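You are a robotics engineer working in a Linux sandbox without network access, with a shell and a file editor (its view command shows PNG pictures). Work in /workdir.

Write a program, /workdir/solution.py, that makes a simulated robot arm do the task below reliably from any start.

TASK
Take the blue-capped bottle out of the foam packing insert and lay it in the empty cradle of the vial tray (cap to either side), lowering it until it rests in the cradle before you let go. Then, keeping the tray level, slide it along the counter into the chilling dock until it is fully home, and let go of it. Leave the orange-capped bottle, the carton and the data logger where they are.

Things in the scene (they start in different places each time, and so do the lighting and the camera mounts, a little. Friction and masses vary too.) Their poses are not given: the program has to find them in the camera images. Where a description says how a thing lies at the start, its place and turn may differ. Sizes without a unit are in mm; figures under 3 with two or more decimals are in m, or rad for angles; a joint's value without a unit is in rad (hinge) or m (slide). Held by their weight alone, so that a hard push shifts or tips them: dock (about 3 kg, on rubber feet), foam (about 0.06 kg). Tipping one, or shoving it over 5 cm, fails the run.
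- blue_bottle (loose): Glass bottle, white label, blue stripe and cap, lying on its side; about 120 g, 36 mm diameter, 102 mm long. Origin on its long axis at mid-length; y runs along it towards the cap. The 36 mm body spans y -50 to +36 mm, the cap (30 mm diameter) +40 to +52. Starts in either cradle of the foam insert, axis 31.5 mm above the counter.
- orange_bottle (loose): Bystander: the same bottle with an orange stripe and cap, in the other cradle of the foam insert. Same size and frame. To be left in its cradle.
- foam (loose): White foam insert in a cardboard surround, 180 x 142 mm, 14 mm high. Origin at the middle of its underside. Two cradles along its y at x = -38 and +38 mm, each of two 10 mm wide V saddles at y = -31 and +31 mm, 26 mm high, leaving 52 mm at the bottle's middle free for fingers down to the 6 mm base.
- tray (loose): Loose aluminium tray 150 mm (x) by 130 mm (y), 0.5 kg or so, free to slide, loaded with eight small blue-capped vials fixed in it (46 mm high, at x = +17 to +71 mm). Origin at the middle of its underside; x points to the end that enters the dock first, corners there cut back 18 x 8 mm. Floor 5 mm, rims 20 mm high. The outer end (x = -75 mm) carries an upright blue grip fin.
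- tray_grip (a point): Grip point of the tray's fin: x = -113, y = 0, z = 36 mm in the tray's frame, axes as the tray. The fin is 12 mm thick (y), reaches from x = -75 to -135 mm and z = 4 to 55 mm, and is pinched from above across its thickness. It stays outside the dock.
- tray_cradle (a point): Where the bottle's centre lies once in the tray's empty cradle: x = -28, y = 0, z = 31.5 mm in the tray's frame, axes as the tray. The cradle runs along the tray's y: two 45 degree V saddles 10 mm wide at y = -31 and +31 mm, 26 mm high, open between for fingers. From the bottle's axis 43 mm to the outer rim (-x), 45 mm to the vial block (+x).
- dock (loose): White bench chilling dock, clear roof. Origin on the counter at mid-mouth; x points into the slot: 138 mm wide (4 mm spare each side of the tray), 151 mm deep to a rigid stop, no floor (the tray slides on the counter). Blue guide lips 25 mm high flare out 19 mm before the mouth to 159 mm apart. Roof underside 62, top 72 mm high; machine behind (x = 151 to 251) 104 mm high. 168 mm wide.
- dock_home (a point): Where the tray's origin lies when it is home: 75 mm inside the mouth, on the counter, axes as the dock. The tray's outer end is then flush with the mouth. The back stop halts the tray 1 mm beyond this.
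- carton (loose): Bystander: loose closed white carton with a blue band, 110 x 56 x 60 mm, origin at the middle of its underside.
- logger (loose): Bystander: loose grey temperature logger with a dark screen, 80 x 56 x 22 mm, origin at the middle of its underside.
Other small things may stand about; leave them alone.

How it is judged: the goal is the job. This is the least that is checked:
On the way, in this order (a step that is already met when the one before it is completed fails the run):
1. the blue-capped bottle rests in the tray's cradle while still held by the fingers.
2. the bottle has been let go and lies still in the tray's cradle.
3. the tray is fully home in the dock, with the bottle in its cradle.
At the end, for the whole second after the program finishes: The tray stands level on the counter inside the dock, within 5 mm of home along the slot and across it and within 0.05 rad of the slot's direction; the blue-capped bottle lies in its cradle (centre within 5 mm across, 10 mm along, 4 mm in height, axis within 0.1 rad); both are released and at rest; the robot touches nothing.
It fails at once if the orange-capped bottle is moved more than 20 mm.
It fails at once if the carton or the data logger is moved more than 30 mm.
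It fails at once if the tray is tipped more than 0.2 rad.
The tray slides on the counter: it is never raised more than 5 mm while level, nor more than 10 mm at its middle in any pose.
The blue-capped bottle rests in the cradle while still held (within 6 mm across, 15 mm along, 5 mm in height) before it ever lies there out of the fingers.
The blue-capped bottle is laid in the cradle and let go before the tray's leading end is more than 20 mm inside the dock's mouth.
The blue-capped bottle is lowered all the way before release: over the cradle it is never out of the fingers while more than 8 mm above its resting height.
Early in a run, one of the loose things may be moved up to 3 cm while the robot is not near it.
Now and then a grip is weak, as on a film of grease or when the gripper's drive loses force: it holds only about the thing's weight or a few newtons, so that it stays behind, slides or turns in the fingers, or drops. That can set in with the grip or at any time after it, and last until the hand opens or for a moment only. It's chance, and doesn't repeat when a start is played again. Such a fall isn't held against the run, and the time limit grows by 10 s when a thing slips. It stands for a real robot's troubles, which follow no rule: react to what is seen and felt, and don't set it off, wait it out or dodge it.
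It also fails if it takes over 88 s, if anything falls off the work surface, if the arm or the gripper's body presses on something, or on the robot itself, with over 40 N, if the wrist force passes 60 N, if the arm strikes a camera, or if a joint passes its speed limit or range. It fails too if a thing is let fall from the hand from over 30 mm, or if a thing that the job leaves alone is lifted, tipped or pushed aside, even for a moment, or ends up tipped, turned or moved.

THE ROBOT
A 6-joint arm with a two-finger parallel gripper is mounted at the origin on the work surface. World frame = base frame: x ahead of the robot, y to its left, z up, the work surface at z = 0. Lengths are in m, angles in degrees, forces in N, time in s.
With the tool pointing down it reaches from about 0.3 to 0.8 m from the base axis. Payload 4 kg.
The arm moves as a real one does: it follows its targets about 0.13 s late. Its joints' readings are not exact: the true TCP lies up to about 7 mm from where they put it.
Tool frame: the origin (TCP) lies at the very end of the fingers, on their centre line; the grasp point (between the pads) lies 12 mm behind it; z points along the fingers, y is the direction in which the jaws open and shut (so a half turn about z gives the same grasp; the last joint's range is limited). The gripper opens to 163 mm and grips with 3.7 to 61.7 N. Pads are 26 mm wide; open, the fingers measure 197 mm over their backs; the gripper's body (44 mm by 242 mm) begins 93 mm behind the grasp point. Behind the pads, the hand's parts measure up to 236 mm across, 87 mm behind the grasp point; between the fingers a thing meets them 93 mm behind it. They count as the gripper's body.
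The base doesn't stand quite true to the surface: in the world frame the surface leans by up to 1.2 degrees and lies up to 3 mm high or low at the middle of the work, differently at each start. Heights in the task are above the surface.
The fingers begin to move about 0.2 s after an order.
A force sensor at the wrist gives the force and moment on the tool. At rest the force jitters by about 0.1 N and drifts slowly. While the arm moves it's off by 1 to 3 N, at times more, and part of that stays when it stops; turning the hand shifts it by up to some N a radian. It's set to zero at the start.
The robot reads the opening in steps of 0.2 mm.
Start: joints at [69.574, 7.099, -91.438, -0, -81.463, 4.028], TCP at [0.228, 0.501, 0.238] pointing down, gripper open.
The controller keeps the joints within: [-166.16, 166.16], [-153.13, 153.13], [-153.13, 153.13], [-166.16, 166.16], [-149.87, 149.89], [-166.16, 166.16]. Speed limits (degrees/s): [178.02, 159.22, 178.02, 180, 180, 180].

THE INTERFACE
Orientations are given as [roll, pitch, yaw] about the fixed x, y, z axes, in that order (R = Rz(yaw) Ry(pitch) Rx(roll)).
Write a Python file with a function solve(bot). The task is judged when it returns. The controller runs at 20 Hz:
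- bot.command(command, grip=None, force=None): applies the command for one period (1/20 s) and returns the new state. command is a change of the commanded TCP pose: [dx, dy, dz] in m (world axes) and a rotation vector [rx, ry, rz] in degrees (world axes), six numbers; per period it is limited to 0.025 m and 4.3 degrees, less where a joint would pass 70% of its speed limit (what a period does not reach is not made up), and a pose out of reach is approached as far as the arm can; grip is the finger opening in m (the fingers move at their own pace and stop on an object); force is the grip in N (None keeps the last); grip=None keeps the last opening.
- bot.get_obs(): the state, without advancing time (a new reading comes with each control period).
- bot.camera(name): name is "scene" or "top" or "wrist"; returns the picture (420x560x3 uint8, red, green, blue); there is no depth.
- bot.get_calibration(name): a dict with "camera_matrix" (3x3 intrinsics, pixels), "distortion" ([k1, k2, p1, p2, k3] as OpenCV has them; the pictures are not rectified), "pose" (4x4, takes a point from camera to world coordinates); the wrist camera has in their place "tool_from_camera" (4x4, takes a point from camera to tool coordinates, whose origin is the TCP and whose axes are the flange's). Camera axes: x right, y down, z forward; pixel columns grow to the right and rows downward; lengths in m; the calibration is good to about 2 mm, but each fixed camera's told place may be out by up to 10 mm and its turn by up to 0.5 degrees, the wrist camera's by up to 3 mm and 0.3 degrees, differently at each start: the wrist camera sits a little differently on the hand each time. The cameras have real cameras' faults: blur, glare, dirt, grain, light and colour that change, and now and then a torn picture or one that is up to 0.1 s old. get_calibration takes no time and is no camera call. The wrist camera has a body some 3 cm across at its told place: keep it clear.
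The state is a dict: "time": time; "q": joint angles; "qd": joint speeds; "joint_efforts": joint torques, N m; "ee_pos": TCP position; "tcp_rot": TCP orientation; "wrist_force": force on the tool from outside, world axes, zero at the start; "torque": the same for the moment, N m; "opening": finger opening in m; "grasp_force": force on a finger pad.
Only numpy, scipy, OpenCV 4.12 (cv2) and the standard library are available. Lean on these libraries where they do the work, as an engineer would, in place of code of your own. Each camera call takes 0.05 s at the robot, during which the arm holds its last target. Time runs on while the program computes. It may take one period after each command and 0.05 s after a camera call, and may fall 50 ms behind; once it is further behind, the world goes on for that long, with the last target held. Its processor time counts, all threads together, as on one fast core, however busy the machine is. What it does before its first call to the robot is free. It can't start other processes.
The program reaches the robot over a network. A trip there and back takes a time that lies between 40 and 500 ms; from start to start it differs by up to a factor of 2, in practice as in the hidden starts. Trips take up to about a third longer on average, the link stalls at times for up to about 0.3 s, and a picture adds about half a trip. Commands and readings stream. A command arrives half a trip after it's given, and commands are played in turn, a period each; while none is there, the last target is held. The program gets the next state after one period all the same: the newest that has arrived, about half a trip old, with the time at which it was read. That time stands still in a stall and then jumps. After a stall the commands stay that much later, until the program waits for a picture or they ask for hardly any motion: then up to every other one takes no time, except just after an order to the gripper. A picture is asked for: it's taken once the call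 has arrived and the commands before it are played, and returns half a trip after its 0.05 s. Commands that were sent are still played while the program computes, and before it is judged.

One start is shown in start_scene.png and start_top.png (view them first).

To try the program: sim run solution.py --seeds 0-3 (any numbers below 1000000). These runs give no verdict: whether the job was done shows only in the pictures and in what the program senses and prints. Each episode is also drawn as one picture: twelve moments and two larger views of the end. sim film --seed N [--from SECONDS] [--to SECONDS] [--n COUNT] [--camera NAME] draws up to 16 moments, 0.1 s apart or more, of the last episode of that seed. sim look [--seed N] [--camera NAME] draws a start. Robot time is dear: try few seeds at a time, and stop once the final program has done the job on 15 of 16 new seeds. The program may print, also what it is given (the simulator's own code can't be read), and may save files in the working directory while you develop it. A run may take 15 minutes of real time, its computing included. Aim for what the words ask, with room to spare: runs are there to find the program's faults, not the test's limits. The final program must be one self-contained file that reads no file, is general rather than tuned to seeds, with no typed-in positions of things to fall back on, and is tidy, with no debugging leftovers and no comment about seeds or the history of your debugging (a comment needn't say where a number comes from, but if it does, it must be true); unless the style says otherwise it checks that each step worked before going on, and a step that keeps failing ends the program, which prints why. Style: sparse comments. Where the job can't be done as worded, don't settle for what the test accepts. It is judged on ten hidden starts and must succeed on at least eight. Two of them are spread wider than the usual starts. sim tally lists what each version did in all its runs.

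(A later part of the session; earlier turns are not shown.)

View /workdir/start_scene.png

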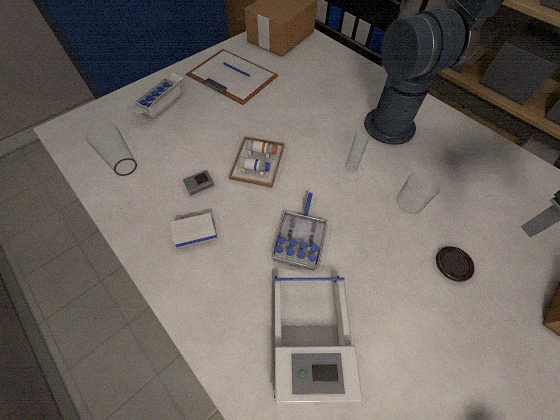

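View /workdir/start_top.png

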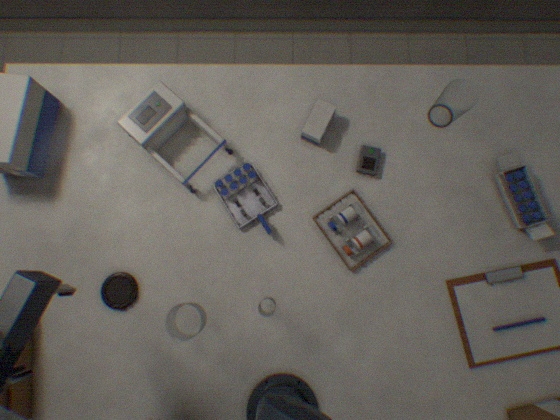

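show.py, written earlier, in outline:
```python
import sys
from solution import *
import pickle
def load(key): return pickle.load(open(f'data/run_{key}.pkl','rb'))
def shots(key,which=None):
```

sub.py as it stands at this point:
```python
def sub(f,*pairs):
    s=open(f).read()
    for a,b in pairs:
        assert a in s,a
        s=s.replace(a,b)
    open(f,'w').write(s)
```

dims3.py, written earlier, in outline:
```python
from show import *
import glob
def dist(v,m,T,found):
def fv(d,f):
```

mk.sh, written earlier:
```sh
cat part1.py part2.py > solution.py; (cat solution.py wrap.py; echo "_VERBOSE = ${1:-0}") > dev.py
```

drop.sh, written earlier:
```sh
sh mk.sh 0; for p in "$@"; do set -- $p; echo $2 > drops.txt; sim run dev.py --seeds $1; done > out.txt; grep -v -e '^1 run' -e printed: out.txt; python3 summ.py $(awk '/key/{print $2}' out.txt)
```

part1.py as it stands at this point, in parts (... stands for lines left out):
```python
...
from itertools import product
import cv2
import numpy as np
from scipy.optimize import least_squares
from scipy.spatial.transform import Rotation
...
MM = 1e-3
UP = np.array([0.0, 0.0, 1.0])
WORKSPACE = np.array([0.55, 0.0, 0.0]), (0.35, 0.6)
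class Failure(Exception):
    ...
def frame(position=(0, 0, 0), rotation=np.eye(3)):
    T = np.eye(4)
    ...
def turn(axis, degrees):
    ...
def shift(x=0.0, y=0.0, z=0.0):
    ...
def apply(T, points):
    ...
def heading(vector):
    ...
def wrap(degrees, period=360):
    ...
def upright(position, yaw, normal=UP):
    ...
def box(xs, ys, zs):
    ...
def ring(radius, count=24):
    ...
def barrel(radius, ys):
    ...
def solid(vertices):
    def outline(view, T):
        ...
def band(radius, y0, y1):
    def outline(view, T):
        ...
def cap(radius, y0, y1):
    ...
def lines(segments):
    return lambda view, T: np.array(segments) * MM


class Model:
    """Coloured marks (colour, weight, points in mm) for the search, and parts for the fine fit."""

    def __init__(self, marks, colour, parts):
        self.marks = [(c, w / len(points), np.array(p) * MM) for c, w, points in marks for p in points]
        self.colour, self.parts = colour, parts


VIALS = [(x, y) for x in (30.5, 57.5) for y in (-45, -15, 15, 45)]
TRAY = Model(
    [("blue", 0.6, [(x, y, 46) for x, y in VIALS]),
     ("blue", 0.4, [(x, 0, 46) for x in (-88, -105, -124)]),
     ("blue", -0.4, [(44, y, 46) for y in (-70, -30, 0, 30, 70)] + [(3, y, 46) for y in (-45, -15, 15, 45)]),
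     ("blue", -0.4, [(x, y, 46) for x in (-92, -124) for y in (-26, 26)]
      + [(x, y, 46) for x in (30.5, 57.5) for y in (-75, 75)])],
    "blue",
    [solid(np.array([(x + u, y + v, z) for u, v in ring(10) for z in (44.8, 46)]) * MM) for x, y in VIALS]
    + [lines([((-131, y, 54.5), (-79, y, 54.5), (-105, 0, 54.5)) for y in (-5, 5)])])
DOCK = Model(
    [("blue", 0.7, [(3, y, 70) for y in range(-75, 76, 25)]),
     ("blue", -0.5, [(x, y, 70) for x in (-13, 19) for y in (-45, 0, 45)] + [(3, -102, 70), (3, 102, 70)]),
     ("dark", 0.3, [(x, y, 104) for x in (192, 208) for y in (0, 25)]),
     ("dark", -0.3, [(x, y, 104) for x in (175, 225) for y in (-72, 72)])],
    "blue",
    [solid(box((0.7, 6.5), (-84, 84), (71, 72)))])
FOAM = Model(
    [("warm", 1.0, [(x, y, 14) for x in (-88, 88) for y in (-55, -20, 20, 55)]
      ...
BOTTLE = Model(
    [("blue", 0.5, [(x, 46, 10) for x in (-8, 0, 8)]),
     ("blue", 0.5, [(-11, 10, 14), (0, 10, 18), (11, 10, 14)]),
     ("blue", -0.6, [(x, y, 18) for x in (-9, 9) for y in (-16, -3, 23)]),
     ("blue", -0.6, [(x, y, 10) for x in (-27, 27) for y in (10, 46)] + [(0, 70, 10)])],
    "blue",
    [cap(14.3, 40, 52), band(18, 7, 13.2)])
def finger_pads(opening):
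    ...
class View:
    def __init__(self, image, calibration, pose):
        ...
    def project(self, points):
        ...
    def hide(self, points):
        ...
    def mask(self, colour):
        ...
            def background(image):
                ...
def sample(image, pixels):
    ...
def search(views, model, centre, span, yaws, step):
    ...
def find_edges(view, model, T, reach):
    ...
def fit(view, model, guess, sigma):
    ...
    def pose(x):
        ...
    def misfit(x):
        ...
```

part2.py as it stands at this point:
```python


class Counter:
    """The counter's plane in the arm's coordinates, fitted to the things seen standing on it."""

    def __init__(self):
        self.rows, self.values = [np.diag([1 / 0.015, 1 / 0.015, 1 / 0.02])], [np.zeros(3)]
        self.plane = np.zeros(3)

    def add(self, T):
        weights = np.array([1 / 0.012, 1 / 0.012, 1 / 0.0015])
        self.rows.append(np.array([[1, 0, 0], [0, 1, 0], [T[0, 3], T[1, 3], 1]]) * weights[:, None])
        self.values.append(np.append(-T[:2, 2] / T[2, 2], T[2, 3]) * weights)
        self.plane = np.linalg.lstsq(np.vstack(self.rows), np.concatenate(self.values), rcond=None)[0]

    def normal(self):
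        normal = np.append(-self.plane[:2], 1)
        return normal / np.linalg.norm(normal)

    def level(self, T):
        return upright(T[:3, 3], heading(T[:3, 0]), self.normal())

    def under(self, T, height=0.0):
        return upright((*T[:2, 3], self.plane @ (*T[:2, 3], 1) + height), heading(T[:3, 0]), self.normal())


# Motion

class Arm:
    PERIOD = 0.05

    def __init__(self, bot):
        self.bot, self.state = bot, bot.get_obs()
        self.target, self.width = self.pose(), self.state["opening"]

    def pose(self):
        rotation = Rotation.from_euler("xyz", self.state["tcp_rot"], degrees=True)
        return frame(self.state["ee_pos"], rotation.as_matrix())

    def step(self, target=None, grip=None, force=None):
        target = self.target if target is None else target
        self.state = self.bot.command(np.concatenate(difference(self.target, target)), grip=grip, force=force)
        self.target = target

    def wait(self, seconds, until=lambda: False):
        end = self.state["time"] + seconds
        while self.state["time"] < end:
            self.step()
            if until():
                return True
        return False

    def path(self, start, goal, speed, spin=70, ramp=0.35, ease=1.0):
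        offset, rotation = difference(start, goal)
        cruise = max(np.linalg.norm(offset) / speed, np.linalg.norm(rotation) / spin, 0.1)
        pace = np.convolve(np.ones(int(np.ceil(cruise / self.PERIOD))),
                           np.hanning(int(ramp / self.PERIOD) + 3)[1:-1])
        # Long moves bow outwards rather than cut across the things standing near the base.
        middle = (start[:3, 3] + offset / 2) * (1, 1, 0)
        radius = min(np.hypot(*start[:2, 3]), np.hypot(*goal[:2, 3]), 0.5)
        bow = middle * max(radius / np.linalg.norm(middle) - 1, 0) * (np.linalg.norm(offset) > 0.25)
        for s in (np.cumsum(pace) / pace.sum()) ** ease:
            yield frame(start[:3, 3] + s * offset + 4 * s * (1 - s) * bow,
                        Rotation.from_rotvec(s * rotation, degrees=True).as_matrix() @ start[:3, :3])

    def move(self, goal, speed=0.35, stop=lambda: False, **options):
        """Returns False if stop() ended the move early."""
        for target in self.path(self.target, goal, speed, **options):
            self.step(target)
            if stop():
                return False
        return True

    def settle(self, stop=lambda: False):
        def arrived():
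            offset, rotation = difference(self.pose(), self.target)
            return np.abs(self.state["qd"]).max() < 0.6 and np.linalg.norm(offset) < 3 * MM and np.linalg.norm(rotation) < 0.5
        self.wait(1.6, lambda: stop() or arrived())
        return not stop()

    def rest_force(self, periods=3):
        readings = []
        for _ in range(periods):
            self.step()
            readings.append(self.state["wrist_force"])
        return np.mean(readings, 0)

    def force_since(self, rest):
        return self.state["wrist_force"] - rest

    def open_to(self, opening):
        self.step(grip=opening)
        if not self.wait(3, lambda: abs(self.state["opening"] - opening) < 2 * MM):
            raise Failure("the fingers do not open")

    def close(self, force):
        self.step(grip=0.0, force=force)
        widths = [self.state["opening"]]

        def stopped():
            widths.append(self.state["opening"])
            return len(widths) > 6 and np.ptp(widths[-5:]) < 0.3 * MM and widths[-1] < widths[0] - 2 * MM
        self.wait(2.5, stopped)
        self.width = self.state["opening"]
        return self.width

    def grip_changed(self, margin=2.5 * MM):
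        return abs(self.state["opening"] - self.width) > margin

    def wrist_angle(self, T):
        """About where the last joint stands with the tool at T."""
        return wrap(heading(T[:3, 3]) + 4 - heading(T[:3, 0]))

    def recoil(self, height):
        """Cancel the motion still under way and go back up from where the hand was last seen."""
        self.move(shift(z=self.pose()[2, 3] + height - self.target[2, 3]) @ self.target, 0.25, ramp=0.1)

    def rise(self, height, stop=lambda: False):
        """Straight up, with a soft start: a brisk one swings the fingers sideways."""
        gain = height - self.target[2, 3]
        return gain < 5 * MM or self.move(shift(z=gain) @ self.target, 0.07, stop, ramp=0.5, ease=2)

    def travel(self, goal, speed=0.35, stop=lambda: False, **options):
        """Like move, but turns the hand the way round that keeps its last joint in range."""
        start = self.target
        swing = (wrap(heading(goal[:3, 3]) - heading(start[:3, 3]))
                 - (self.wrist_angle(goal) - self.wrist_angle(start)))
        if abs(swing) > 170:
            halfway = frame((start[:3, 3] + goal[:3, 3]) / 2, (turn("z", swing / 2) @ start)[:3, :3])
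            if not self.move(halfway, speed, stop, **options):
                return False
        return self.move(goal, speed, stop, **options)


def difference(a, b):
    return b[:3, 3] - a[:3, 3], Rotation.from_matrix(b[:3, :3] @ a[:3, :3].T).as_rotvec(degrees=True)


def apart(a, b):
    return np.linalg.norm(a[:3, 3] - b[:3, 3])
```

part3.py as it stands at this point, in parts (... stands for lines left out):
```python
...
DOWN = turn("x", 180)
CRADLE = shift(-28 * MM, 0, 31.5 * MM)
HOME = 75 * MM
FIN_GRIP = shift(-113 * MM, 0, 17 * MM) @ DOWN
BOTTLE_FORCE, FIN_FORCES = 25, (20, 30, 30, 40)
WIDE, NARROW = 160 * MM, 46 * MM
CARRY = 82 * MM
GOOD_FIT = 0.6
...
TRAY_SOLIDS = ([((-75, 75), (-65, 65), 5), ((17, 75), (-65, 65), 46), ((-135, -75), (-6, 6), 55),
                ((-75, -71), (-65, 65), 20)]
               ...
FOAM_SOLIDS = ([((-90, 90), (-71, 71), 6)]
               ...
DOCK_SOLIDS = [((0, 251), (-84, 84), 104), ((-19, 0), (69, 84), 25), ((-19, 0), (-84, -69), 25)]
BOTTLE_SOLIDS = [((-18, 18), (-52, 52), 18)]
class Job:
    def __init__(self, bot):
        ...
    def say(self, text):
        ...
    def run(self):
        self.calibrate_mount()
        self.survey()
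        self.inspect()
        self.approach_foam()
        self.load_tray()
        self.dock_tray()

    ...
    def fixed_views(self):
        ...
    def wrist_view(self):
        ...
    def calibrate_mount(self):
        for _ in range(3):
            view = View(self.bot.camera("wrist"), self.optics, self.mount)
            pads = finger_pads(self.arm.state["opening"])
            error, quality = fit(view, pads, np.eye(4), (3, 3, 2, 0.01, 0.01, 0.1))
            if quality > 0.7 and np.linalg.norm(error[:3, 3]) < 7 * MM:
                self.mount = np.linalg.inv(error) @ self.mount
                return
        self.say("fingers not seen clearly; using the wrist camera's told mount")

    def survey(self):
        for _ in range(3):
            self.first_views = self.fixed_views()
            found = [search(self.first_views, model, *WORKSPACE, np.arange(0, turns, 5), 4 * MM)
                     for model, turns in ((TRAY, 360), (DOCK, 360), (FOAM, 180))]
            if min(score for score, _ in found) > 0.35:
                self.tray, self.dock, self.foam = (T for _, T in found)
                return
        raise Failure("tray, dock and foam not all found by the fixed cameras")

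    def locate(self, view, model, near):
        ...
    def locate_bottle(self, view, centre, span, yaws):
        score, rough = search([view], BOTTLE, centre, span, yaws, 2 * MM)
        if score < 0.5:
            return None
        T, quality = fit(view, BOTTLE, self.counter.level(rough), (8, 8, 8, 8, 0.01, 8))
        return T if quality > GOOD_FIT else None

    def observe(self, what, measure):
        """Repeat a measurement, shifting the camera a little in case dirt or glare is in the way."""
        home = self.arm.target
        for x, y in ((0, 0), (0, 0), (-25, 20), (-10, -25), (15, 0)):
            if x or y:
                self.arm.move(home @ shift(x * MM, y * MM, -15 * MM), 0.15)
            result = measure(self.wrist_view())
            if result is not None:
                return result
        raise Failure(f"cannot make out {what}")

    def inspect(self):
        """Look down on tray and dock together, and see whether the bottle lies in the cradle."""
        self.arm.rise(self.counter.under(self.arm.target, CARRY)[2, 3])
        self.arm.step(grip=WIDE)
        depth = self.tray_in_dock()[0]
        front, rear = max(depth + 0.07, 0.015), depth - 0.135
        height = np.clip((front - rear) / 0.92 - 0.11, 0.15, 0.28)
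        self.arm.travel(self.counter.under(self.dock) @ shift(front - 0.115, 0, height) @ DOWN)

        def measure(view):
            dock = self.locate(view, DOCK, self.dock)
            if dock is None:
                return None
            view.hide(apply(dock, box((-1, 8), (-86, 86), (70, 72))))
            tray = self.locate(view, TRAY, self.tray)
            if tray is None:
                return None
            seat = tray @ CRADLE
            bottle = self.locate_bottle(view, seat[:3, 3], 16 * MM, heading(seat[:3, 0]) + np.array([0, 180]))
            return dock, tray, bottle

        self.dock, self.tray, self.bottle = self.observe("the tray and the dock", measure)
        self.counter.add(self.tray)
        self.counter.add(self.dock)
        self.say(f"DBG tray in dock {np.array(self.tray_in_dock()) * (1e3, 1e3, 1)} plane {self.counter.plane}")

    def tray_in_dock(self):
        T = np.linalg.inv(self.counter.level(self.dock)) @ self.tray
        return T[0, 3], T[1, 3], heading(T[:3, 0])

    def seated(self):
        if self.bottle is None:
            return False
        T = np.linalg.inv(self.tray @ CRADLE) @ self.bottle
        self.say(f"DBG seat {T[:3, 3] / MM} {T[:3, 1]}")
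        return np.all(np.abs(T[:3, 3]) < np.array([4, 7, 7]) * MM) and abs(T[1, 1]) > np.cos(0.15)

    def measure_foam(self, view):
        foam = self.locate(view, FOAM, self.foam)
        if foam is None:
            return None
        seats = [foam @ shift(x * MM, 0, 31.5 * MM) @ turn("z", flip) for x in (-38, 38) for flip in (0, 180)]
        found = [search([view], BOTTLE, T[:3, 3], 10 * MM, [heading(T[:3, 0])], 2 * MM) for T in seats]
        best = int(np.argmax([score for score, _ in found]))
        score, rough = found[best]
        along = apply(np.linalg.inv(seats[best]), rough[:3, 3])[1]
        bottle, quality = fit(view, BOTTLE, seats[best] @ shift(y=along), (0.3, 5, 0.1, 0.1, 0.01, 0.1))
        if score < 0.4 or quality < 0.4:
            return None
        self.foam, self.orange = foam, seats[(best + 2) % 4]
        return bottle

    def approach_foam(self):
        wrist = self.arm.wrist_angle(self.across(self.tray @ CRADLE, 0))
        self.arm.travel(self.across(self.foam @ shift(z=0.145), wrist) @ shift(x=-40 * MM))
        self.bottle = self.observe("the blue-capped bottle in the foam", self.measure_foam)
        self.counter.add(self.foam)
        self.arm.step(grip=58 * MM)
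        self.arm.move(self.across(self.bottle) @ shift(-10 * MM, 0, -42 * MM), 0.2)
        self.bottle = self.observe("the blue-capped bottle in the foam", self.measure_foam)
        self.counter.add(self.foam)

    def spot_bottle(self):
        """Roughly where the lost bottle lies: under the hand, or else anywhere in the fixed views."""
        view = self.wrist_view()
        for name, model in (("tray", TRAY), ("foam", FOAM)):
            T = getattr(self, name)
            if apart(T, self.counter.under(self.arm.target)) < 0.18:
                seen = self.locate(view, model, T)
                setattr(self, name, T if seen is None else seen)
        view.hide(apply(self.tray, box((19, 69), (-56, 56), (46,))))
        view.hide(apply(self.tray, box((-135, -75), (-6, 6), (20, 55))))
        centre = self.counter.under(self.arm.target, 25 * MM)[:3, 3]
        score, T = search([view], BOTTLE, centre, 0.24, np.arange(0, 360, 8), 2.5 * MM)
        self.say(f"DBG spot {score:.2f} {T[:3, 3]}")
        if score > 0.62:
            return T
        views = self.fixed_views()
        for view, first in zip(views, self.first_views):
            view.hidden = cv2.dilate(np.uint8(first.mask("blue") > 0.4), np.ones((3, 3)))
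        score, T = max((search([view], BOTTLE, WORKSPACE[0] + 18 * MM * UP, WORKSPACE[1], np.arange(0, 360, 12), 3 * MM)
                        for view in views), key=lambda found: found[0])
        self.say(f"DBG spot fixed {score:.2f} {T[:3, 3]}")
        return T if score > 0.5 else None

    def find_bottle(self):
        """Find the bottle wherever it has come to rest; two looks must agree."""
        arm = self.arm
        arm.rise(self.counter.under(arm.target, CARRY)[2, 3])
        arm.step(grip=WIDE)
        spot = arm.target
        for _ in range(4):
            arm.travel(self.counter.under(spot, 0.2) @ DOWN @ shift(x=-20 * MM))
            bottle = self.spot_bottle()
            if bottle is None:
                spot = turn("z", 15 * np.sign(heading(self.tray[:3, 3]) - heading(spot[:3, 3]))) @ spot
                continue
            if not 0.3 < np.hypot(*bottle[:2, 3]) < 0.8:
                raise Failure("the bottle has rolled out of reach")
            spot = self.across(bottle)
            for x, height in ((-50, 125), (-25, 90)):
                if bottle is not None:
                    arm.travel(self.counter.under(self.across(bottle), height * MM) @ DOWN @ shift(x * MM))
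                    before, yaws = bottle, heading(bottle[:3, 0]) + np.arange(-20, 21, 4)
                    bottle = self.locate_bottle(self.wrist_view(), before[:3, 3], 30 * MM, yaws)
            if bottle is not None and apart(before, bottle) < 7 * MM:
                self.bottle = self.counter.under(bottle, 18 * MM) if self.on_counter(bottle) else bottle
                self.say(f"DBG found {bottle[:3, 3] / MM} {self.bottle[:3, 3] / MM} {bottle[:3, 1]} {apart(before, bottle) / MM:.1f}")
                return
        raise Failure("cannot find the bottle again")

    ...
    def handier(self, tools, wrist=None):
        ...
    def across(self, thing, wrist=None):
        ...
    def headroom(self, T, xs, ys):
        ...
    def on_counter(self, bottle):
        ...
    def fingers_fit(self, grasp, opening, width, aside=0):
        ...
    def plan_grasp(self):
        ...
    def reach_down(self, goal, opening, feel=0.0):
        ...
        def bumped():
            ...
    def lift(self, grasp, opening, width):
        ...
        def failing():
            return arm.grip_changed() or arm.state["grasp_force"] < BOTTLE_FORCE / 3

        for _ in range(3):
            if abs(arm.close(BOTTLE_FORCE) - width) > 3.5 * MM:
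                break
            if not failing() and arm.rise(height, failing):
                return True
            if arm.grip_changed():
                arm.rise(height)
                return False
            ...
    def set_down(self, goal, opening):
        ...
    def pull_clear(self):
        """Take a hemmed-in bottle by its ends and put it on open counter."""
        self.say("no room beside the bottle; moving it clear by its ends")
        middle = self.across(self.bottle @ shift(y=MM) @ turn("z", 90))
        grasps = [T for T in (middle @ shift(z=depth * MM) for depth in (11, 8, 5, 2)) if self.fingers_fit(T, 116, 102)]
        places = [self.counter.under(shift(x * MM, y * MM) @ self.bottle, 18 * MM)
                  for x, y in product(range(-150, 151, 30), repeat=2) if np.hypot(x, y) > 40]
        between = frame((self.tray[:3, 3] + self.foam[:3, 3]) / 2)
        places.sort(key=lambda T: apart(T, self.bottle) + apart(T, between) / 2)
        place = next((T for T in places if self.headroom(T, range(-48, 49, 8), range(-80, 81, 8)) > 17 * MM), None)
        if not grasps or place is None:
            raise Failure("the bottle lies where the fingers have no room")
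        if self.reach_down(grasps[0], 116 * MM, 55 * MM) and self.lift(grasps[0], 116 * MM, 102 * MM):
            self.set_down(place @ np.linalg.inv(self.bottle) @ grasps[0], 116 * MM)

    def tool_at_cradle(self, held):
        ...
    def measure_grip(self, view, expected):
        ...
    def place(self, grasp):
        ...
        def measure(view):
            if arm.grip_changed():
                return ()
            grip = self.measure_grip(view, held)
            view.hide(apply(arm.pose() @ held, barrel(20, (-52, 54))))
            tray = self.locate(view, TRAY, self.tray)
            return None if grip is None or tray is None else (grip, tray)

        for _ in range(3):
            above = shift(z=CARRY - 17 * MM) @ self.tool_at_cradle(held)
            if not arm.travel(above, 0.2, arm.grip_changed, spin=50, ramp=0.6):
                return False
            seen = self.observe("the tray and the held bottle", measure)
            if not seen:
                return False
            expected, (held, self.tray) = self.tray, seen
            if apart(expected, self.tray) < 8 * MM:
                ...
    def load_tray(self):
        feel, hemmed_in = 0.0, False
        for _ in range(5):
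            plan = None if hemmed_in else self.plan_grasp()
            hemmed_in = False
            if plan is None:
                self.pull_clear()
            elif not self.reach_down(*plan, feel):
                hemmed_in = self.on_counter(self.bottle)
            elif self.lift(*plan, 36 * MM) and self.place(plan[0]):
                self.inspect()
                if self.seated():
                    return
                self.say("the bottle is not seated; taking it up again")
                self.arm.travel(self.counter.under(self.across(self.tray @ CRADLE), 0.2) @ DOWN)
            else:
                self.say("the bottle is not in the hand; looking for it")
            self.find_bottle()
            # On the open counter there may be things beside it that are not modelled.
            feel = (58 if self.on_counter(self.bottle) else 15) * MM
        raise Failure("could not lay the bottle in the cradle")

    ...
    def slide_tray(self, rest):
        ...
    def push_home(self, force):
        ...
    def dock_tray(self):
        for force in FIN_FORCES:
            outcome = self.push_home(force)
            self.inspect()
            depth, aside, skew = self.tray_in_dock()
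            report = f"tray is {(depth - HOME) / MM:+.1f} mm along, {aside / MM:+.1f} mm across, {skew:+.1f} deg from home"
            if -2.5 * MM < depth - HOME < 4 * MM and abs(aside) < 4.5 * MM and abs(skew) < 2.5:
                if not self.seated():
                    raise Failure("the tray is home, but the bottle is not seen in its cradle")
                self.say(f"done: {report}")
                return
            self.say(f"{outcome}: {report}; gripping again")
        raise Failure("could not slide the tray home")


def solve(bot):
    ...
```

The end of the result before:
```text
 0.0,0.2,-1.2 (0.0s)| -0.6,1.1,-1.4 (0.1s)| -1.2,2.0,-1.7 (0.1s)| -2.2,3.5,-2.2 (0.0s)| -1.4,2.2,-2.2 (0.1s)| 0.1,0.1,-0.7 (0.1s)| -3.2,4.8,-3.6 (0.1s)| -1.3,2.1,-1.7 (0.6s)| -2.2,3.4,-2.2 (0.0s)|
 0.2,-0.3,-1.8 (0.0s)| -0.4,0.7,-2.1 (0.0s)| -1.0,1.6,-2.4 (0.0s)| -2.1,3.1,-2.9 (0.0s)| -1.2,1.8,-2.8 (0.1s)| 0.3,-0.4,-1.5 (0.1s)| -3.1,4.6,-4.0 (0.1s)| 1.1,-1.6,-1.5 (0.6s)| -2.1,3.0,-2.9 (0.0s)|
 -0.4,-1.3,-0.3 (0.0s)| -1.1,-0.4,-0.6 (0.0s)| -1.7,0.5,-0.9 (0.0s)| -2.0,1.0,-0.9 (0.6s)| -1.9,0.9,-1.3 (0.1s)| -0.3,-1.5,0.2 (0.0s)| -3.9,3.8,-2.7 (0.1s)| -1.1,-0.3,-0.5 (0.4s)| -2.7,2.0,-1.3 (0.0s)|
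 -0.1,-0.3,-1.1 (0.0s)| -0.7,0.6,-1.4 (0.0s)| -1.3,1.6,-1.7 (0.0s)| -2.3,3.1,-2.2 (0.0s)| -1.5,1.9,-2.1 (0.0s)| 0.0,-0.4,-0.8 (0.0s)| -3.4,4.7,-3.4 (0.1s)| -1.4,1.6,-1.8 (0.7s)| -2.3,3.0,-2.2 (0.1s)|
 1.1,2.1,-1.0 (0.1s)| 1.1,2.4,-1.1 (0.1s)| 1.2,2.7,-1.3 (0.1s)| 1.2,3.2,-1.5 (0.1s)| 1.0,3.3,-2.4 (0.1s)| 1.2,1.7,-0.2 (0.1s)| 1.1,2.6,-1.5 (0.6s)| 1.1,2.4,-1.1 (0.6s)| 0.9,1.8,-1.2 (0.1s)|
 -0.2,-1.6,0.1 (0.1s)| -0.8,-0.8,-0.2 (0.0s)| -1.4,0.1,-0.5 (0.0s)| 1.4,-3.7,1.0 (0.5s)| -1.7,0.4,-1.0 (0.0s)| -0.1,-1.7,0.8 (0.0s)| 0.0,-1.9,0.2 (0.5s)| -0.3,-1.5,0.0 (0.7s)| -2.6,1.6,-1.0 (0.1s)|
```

```bash
cd /workdir; cat >> wrap.py <<'E'
_H = open('hacks.txt').read().split()
if 'move' in _H:
    _af = Job.approach_foam
    def _a(self):
        _af(self); self.tray = self.tray @ shift(*map(float, _H[_H.index('move') + 1].split(',')))
    Job.approach_foam = _a
if 'hem' in _H:
    _pg = Job.plan_grasp; _n = [0]
    def _p(self):
        _n[0] += 1
        return None if _n[0] == 2 else _pg(self)
    Job.plan_grasp = _p
if 'abort' in _H:
    _gc = Arm.grip_changed; _m = [0]
    def _g(self, margin=2.5 * MM):
        if margin < 2 * MM:
            _m[0] += 1
            if _m[0] == int(_H[_H.index('abort') + 1]): return True
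        return _gc(self, margin)
    Arm.grip_changed = _g
E
echo "move 0,0.03 hem" > hacks.txt; sh drop.sh "18 2.9"; echo "move 0.02,-0.022 abort 75" > hacks.txt; sh drop.sh "19 6.9"; echo > hacks.txt
```

```text
seed 18: ran (82.51 s, 2.08 s of it while the program computed)
  peaks (forces smoothed over 0.04 s; joint_speed as a share of its limit): {'wrist_N': 23.08, 'joint_speed': 0.41}
    key 03319819
      3.6 s  DBG tray in dock [-115.455    3.765    2.467] plane [ 0.    -0.001 -0.   ]
      8.1 s  DBG plan 15 0 58 0
       INDUCED DROP 14.1083 [ 0.525 -0.241  0.083]
     14.6 s  the bottle is not in the hand; looking for it
     15.9 s  DBG spot 1.00 [ 0.533 -0.111  0.025]
     18.4 s  DBG found [ 539.023 -105.547   16.236] [ 539.023 -105.547   17.577] [-0.505  0.862 -0.03 ] 2.7
     18.4 s  no room beside the bottle; moving it clear by its ends
     34.4 s  DBG touch [-0.543 -0.088  5.628] at -0.4
     38.5 s  DBG spot 1.00 [ 0.507 -0.077  0.025]
     42.2 s  DBG found [510.182 -76.879  17.661] [510.182 -76.879  17.585] [-0.501  0.865 -0.036] 1.8
     42.2 s  DBG plan 11 0 58 0
     54.4 s  DBG grip 0.86 [-0.162  0.455  0.429] [-1.329 -1.553  0.076]
     55.7 s  DBG grip 0.84 [-0.032 -0.097  0.095] [ 0.013  0.016 -0.   ]
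     59.7 s  DBG touch [-0.595 -0.081  3.185] at 2.6
     64.5 s  DBG tray in dock [-115.359    3.636    2.502] plane [ 0.001 -0.    -0.001]
     64.5 s  DBG seat [ 1.086 -0.336  1.643] [-0.016  0.999 -0.048]
     77.4 s  DBG blocked [75.753 -0.504  0.891] -7.1 0.0 -10.0 give [ 0.    -2.639 -3.34 ]
     80.8 s  DBG tray in dock [76.353 -0.767  0.08 ] plane [ 0.001 -0.    -0.001]
     80.8 s  DBG seat [ 0.863 -0.051  0.854] [-0.007  0.999 -0.041]
     80.8 s  done: tray is +1.4 mm along, -0.8 mm across, +0.1 deg from home
seed 18 drawn, picture: /workdir/pics/film_38_18.png
03319819 weak [] 0 push Fz pct [ 1.7  6.8  8.1 14.8 23.9]
seed 19: ran (49.08 s, 1.46 s of it while the program computed)
  peaks (forces smoothed over 0.04 s; joint_speed as a share of its limit): {'wrist_N': 21.72, 'joint_speed': 0.37}
    key 03520997
      3.5 s  DBG tray in dock [-128.42    12.98     1.396] plane [ 0.001  0.002 -0.003]
      7.9 s  DBG plan 15 0 58 0
     15.3 s  DBG grip 0.96 [-0.246  0.233 -0.165] [-0.43  -0.474 -0.016]
     16.5 s  DBG grip 0.97 [-0.005 -0.026  0.034] [ 0.018  0.02  -0.024]
       INDUCED DROP 18.3333 [0.524 0.075 0.025]
     19.2 s  DBG touch [-1.452 -0.807  3.283] at 6.0
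     23.9 s  DBG tray in dock [-129.507   12.898    1.326] plane [ 0.001  0.009 -0.005]
     23.9 s  DBG seat [ 0.566 -0.045  0.663] [-0.009  0.999 -0.034]
     35.4 s  DBG tray in dock [-11.827  -6.323   0.232] plane [ 0.001  0.009 -0.004]
     35.4 s  the fin turned in the fingers: tray is -86.8 mm along, -6.3 mm across, +0.2 deg from home; gripping again
     44.2 s  DBG blocked [75.495 -0.374 -0.554] -7.7 5.0 -9.8 give [ 0.     0.639 -2.155]
     47.6 s  DBG tray in dock [76.365  3.736  0.287] plane [ 0.     0.009 -0.004]
     47.6 s  DBG seat [ 0.658  0.16  -0.253] [ 0.001  1.    -0.028]
     47.6 s  done: tray is +1.4 mm along, +3.7 mm across, +0.3 deg from home
seed 19 drawn, picture: /workdir/pics/film_39_19.png
03520997 weak [] 0 push Fz pct [ 0.5  6.3  7.5 16.9 22.6]
```

```bash
cd /workdir; python3 show.py 03520997 s 6 8 9 10; python3 - <<'E'
from show import *
d=load('03520997')
for f in d['fits']:
    if f[1] in('DOCK','TRAY'): print(f[0],f[1],f[4][:3,3]*1e3,f[6][:3,3]*1e3,round(heading(f[6][:3,0]),1),round(f[7],2))
E
```

View /workdir/v.png

View /workdir/pics/film_38_18.png

```text
3 DOCK [636. 186.   0.] [641.54 181.    -1.5 ] 46.4 1.0
3 TRAY [540.  94.   0.] [543.64  96.89  -2.75] 47.8 0.96
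6 TRAY [549.37  88.95  -2.95] [543.03  96.33  -4.52] 47.7 0.96
7 TRAY [549.03  98.33  -2.86] [542.94  95.65  -3.96] 47.8 0.95
8 DOCK [637.54 185.    -2.28] [641.22 181.68  -2.51] 46.5 1.0
8 TRAY [536.94  91.65  -3.21] [542.74  96.6   -3.37] 47.8 0.96
9 DOCK [633.22 187.68  -2.32] [636.03 185.61  -2.22] 46.4 0.84
9 TRAY [627.15 169.29  -2.49] [632.46 172.68  -2.16] 46.7 0.99
10 DOCK [632.03 189.6   -2.27] [638.51 182.86  -3.43] 46.0 0.97
10 TRAY [689.27 235.99  -1.82] [688.83 240.41  -1.57] 46.3 1.0
```

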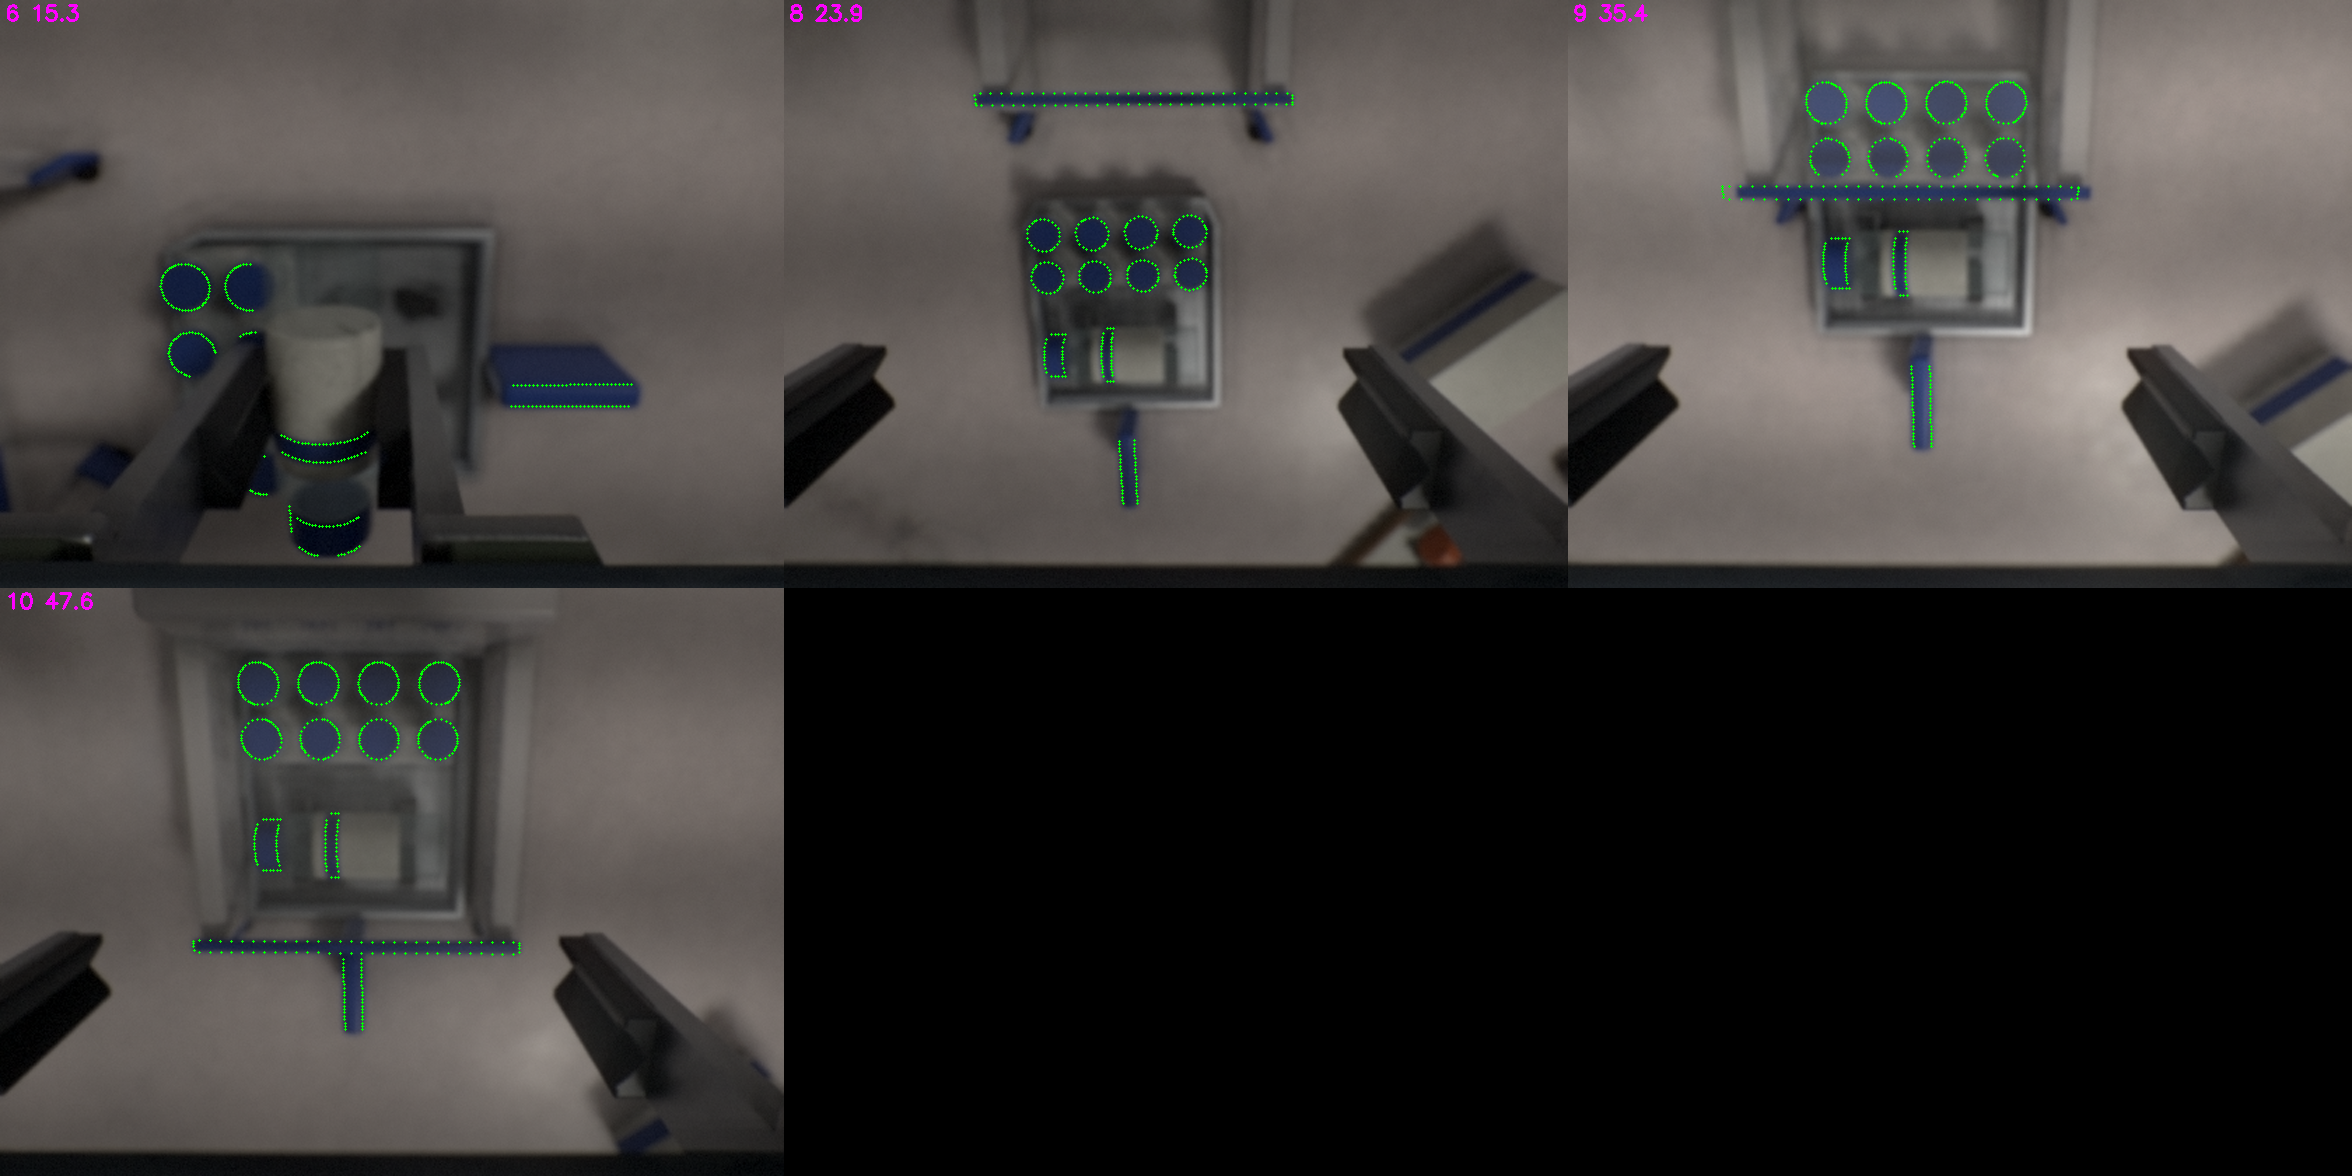

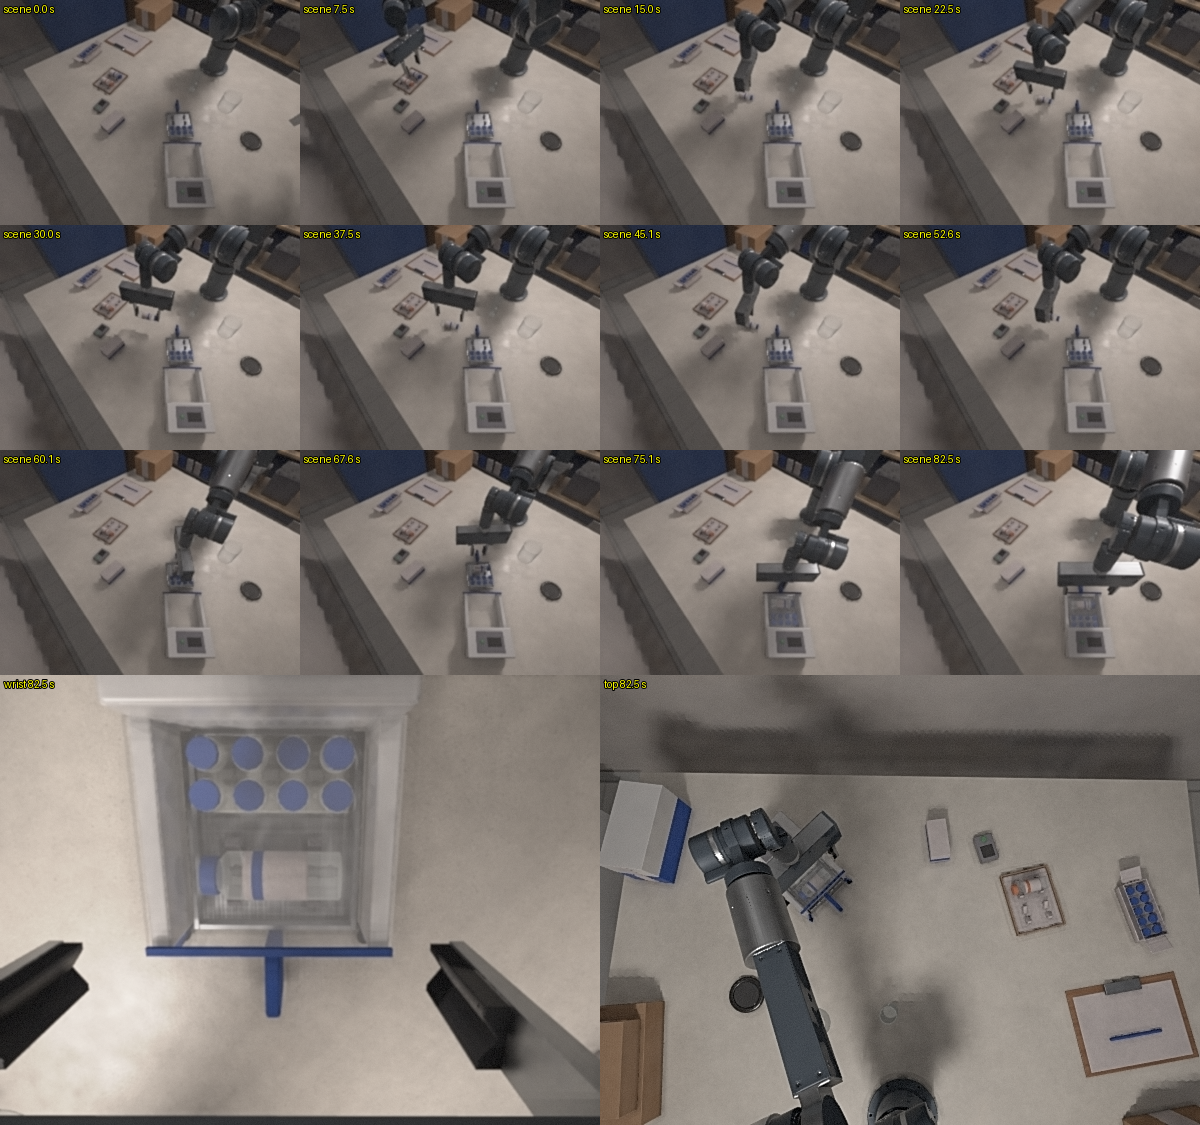

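```bash
cd /workdir; python3 - <<'E'
from sub import sub
sub('part1.py',("for y in range(-75, 76, 25)]),","for y in (-80, -72, -48, -16, 16, 48, 72, 80)]),"),
("+ [(3, -102, 70), (3, 102, 70)]),","+ [(3, y, 70) for y in (-100, -89, 89, 100)]),"),
("    [solid(box((0.7, 6.5), (-84, 84), (71, 72)))])","""    # Only the bar's ends place the dock sideways, so they are sampled densely.
    [lines([((x, -81, 72), (x, 81, 72), (3.6, 0, 72)) for x in (0.7, 6.5)]
           + [((x, y, 72), (x + 0.1, y, 72), (x, 0, 72)) for x in np.linspace(2, 5, 24) for y in (-84, 84)])])"""))
sub('part2.py',("def apart(a, b):","""def agree(a, b):
    return np.linalg.norm(a[:2, 3] - b[:2, 3]) < 4 * MM


def apart(a, b):"""))
s=open('part3.py').read()
i=s.index('    def observe(');j=s.index('    def spot_bottle')
s=s[:i]+'''    def observe(self, what, measure):
        """Repeat a measurement until it succeeds, shifting the camera in case dirt or glare is in the way."""
        home = self.arm.target
        for x, y in ((0, 0), (0, 0), (0, 0), (-25, 20), (-10, -25), (15, 0), (0, 0)):
            if x or y:
                self.arm.move(home @ shift(x * MM, y * MM, -15 * MM), 0.15)
            result = measure(self.wrist_view())
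            if result:
                return result
        raise Failure(f"cannot make out {what}")

    def inspect(self):
        """Look down on tray and dock together, and see whether the bottle lies in the cradle."""
        self.arm.rise(self.counter.under(self.arm.target, CARRY)[2, 3])
        self.arm.step(grip=WIDE)
        depth = self.tray_in_dock()[0]
        front, rear = max(depth + 0.07, 0.015), depth - 0.135
        height = np.clip((front - rear) / 0.92 - 0.11, 0.15, 0.28)
        self.arm.travel(self.counter.under(self.dock) @ shift(front - 0.115, 0, height) @ DOWN)
        view = self.observe("the tray and the dock", self.measure_docking)
        self.counter.add(self.tray)
        self.counter.add(self.dock)
        self.say(f"DBG tray in dock {np.array(self.tray_in_dock()) * (1e3, 1e3, 1)} plane {self.counter.plane}")
        return view

    def measure_docking(self, view):
        dock = self.locate(view, DOCK, self.dock)
        if dock is None:
            return None
        view.hide(apply(dock, box((-1, 8), (-86, 86), (70, 72))))
        tray = self.locate(view, TRAY, self.tray)
        if tray is None:
            return None
        confirmed = agree(dock, self.dock) and agree(tray, self.tray)
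        self.dock, self.tray = dock, tray
        return view if confirmed else None

    def tray_in_dock(self):
        T = np.linalg.inv(self.counter.level(self.dock)) @ self.tray
        return T[0, 3], T[1, 3], heading(T[:3, 0])

    def seated(self, view):
        """Whether the bottle lies in the tray's cradle; a second picture is taken before saying no."""
        seat = self.tray @ CRADLE
        for retake in (False, True):
            view = self.wrist_view() if retake else view
            bottle = self.locate_bottle(view, seat[:3, 3], 16 * MM, heading(seat[:3, 0]) + np.array([0, 180]))
            if bottle is not None:
                T = np.linalg.inv(seat) @ bottle
                self.say(f"DBG seat {T[:3, 3] / MM} {T[:3, 1]}")
                if np.all(np.abs(T[:3, 3]) < np.array([4, 7, 7]) * MM) and abs(T[1, 1]) > np.cos(0.15):
                    return True
        return False

    def measure_foam(self, view):
        foam = self.locate(view, FOAM, self.foam)
        if foam is None:
            return False
        confirmed, self.foam = agree(foam, self.foam), foam

        def orangeness(seat):
            marks = apply(seat, box((-6, 0, 6), (-46, -10, 10, 46), (16,)))
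            return sample(view.mask("warm"), view.project(marks)[None]).mean()

        seats = [foam @ shift(x * MM, 0, 31.5 * MM) for x in (-38, 38)]
        found = [(*search([view], BOTTLE, seat[:3, 3], 14 * MM, heading(seat[:3, 0]) + np.array([0, 180]), 2 * MM), i)
                 for i, seat in enumerate(seats)]
        score, rough, i = max(found, key=lambda result: result[0])
        start = seats[i] @ shift(y=apply(np.linalg.inv(seats[i]), rough[:3, 3])[1])
        start = start @ turn("z", 180 * (start[:3, 1] @ rough[:3, 1] < 0))
        bottle, quality = fit(view, BOTTLE, start, (0.3, 5, 0.1, 0.1, 0.01, 0.1))
        if score > 0.55 and quality > 0.5:
            self.bottle, self.orange = bottle, seats[1 - i]
        elif self.bottle is None:
            self.orange = max(seats, key=orangeness)
        else:
            return False
        return confirmed

    def approach_bottle(self):
        wrist = self.arm.wrist_angle(self.across(self.tray @ CRADLE, 0))
        self.arm.travel(self.across(self.foam @ shift(z=0.145), wrist) @ shift(x=-40 * MM))
        self.observe("the foam insert", self.measure_foam)
        if self.bottle is None:
            self.say("the blue-capped bottle is not seen squarely in a cradle; looking for it")
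            self.find_bottle()
        else:
            self.arm.step(grip=58 * MM)
            self.arm.move(self.across(self.bottle) @ shift(-10 * MM, 0, -42 * MM), 0.2)
            self.observe("the blue-capped bottle in the foam", self.measure_foam)
        self.counter.add(self.foam)

'''+s[j:]
open('part3.py','w').write(s)
sub('part3.py',("self.approach_foam()","self.approach_bottle()"),
("""                self.inspect()
                if self.seated():""","""                if self.seated(self.inspect()):"""),
("            self.inspect()\n            depth","            view = self.inspect()\n            depth"),("if not self.seated():","if not self.seated(view):"),
("""            if arm.grip_changed():
                return ()
""","""            if arm.grip_changed():
                return held, self.tray
"""),
("""            if not seen:
                return False
""","""            if arm.grip_changed():
                return False
"""),("if apart(expected, self.tray) < 8 * MM:","if agree(expected, self.tray):"),
("""        for _ in range(3):
            above""","""        for _ in range(4):
            above"""),
("""            if plan is None:
                self.pull_clear()
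""","""            if plan is None:
                self.pull_clear()
"""),
("""    def find_bottle(self):
        \"\"\"Find the bottle wherever it has come to rest; two looks must agree.\"\"\"""","""    def find_bottle(self, expected=None):
        \"\"\"Find the bottle wherever it has come to rest; two looks must agree.\"\"\""""),
("""            arm.travel(self.counter.under(spot, 0.2) @ DOWN @ shift(x=-20 * MM))
            bottle = self.spot_bottle()
""","""            bottle, expected = expected, None
            if bottle is None:
                arm.travel(self.counter.under(spot, 0.2) @ DOWN @ shift(x=-20 * MM))
                bottle = self.spot_bottle()
"""),
("""            hemmed_in = False
            if plan is None:
                self.pull_clear()
""","""            hemmed_in, expected = False, None
            if plan is None:
                expected = self.pull_clear()
"""),
("""            self.find_bottle()
            # On""","""            self.find_bottle(expected)
            # On"""),
("""            self.set_down(place @ np.linalg.inv(self.bottle) @ grasps[0], 116 * MM)
""","""            self.set_down(place @ np.linalg.inv(self.bottle) @ grasps[0], 116 * MM)
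        return place
"""),("put it on open counter.\"\"\"","put it on open counter; returns where.\"\"\""),
)
sub('wrap.py',("approach_foam","approach_bottle"))
E
sh mk.sh; cat > t5.py <<'E'
from dims3 import *
class J(Job):
    def __init__(s): s.counter=Counter()
j=J();worst=1
for fn in sorted(glob.glob('data/run_*')):
    d=pickle.load(open(fn,'rb'));s=fn[9:17]
    vs=[View(im,d['cal'][n],d['cal'][n]['pose']) for n,im,o in d['shots'] if n!='wrist'][:2]
    for m,name in((TRAY,'TRAY'),(DOCK,'DOCK'),(FOAM,'FOAM')):
        sc,T=search(vs,m,*WORKSPACE,np.arange(0,180 if m is FOAM else 360,5),.004)
        F=[f for f in d['fits'] if f[1]==name];s+=f' | {name} {sc:.2f} '+' '.join(f'{np.linalg.norm(T[:2,3]-f[6][:2,3])*1e3:.0f}' for f in F[:2])
    s+=' || '
    for f in d['fits']:
        if f[1]=='DOCK':
            T=j.locate(fv(d,f),DOCK,f[6]@shift(.01,.015));s+='None ' if T is None else f"{apply(np.linalg.inv(f[6]),T[:3,3])[:2]*1e3} {fit(fv(d,f),DOCK,T,(1,1,1,.1,.1,.1))[1]:.2f} "
    print(s)
E
python3 t5.py
```

```text
03127228 | TRAY 0.95 3 3 | DOCK 0.94 7 6 | FOAM 0.81 10 11 || [-0.05 -0.02] 1.00 [-0.66 -0.5 ] 1.00 [-0.44 -0.41] 1.00 
03254704 | TRAY 0.99 6 5 | DOCK 0.91 13 12 | FOAM 0.89 7 7 || [ 0.05 -0.05] 1.00 [0.45 0.15] 1.00 [0.63 0.16] 0.99 
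03317060 | TRAY 0.99 3 3 | DOCK 0.86 1 1 | FOAM 0.81 12 12 || [-2.35 -0.04] 1.00 [-2.83 -0.06] 1.00 [-2.17  0.19] 1.00 
03319569 | TRAY 0.98 11 11 | DOCK 0.87 6 6 | FOAM 0.78 16 16 || [0.01 0.02] 1.00 [0.41 0.36] 1.00 [0.46 0.35] 1.00 [0.45 0.33] 1.00 [0.51 0.38] 0.99 
03319819 | TRAY 0.96 7 9 | DOCK 0.92 8 9 | FOAM 0.85 21 21 || [-0.02 -0.03] 1.00 [-0.1  -0.01] 1.00 [-0.05  0.09] 0.78 
03353402 | TRAY 0.99 6 6 | DOCK 0.97 7 6 | FOAM 0.81 16 16 || [-0.02 -0.01] 1.00 [-0.62 -0.39] 1.00 [-0.37 -0.37] 0.99 
03386479 | TRAY 0.98 12 13 | DOCK 0.88 9 9 | FOAM 0.82 21 20 || [-2.27 -0.08] 1.00 [-2.92 -0.44] 1.00 [-2.21 -0.15] 1.00 
03403903 | TRAY 0.99 5 6 | DOCK 0.94 4 3 | FOAM 0.83 11 11 || [-0.03 -0.02] 1.00 [-0.7  -0.53] 1.00 [-0.4  -0.49] 1.00 
03416366 | TRAY 0.94 3 5 | DOCK 0.90 4 3 | FOAM 0.54 9 8 || [-0.01 -0.  ] 1.00 [0.65 0.07] 1.00 [0.75 0.09] 0.99 
03438307 | TRAY 0.99 7 7 | DOCK 0.91 8 6 | FOAM 0.83 10 10 || [-2.4  -0.06] 1.00 [-1.61 -0.4 ] 1.00 [-0.8  -0.09] 0.99 
03476525 | TRAY 0.96 8 9 | DOCK 0.86 11 10 | FOAM 0.83 23 23 || [-2.26 -0.14] 1.00 [-1.89 -0.65] 1.00 [-0.95 -0.5 ] 0.99 
03496124 | TRAY 0.99 12 14 | DOCK 0.90 10 10 | FOAM 0.77 14 14 || [0.   0.02] 1.00 [0.53 0.26] 1.00 [0.57 0.27] 0.99 
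03507839 | TRAY 0.95 7 6 | DOCK 0.91 1 2 | FOAM 0.86 8 8 || [-2.52 -0.42] 1.00 [-1.98 -0.09] 0.99 
03520997 | TRAY 0.96 11 12 | DOCK 0.85 8 7 | FOAM 0.78 19 19 || [-0.02 -0.04] 1.00 [-0.58 -0.3 ] 1.00 [-0.54 -6.48] 1.00 [-0.37 -0.27] 0.99 
03589919 | TRAY 0.93 9 10 | DOCK 0.78 5 6 | FOAM 0.82 15 14 || [ 0.01 -0.03] 1.00 [ 0.75 -0.09] 1.00 [ 0.89 -0.09] 1.00 
03604880 | TRAY 0.95 10 11 | DOCK 0.98 9 9 | FOAM 0.64 20 19 || [-0.03 -0.04] 1.00 [-0.81 -0.35] 1.00 [-0.6  -0.34] 0.99 
03701409 | TRAY 0.98 7 8 | DOCK 0.98 11 11 | FOAM 0.80 7 7 || [-0.    0.01] 1.00 [ 0.27 -0.32] 1.00 [ 0.46 -0.32] 0.99 
03781834 | TRAY 0.99 5 7 | DOCK 0.88 13 13 | FOAM 0.83 11 11 || [-0.02 -0.05] 1.00 [-0.01 -0.44] 1.00 [ 0.25 -0.45] 0.99 
03822791 | TRAY 0.99 6 7 | DOCK 0.98 5 5 | FOAM 0.85 10 10 || [-0.03 -0.02] 1.00 [ 0.35 -0.42] 1.00 [ 0.59 -0.43] 1.00 
03834598 | TRAY 0.98 3 3 | DOCK 0.97 7 7 | FOAM 0.76 12 12 || [-0.02 -0.04] 1.00 [ 0.1  -0.49] 1.00 [ 0.38 -0.51] 0.99
```

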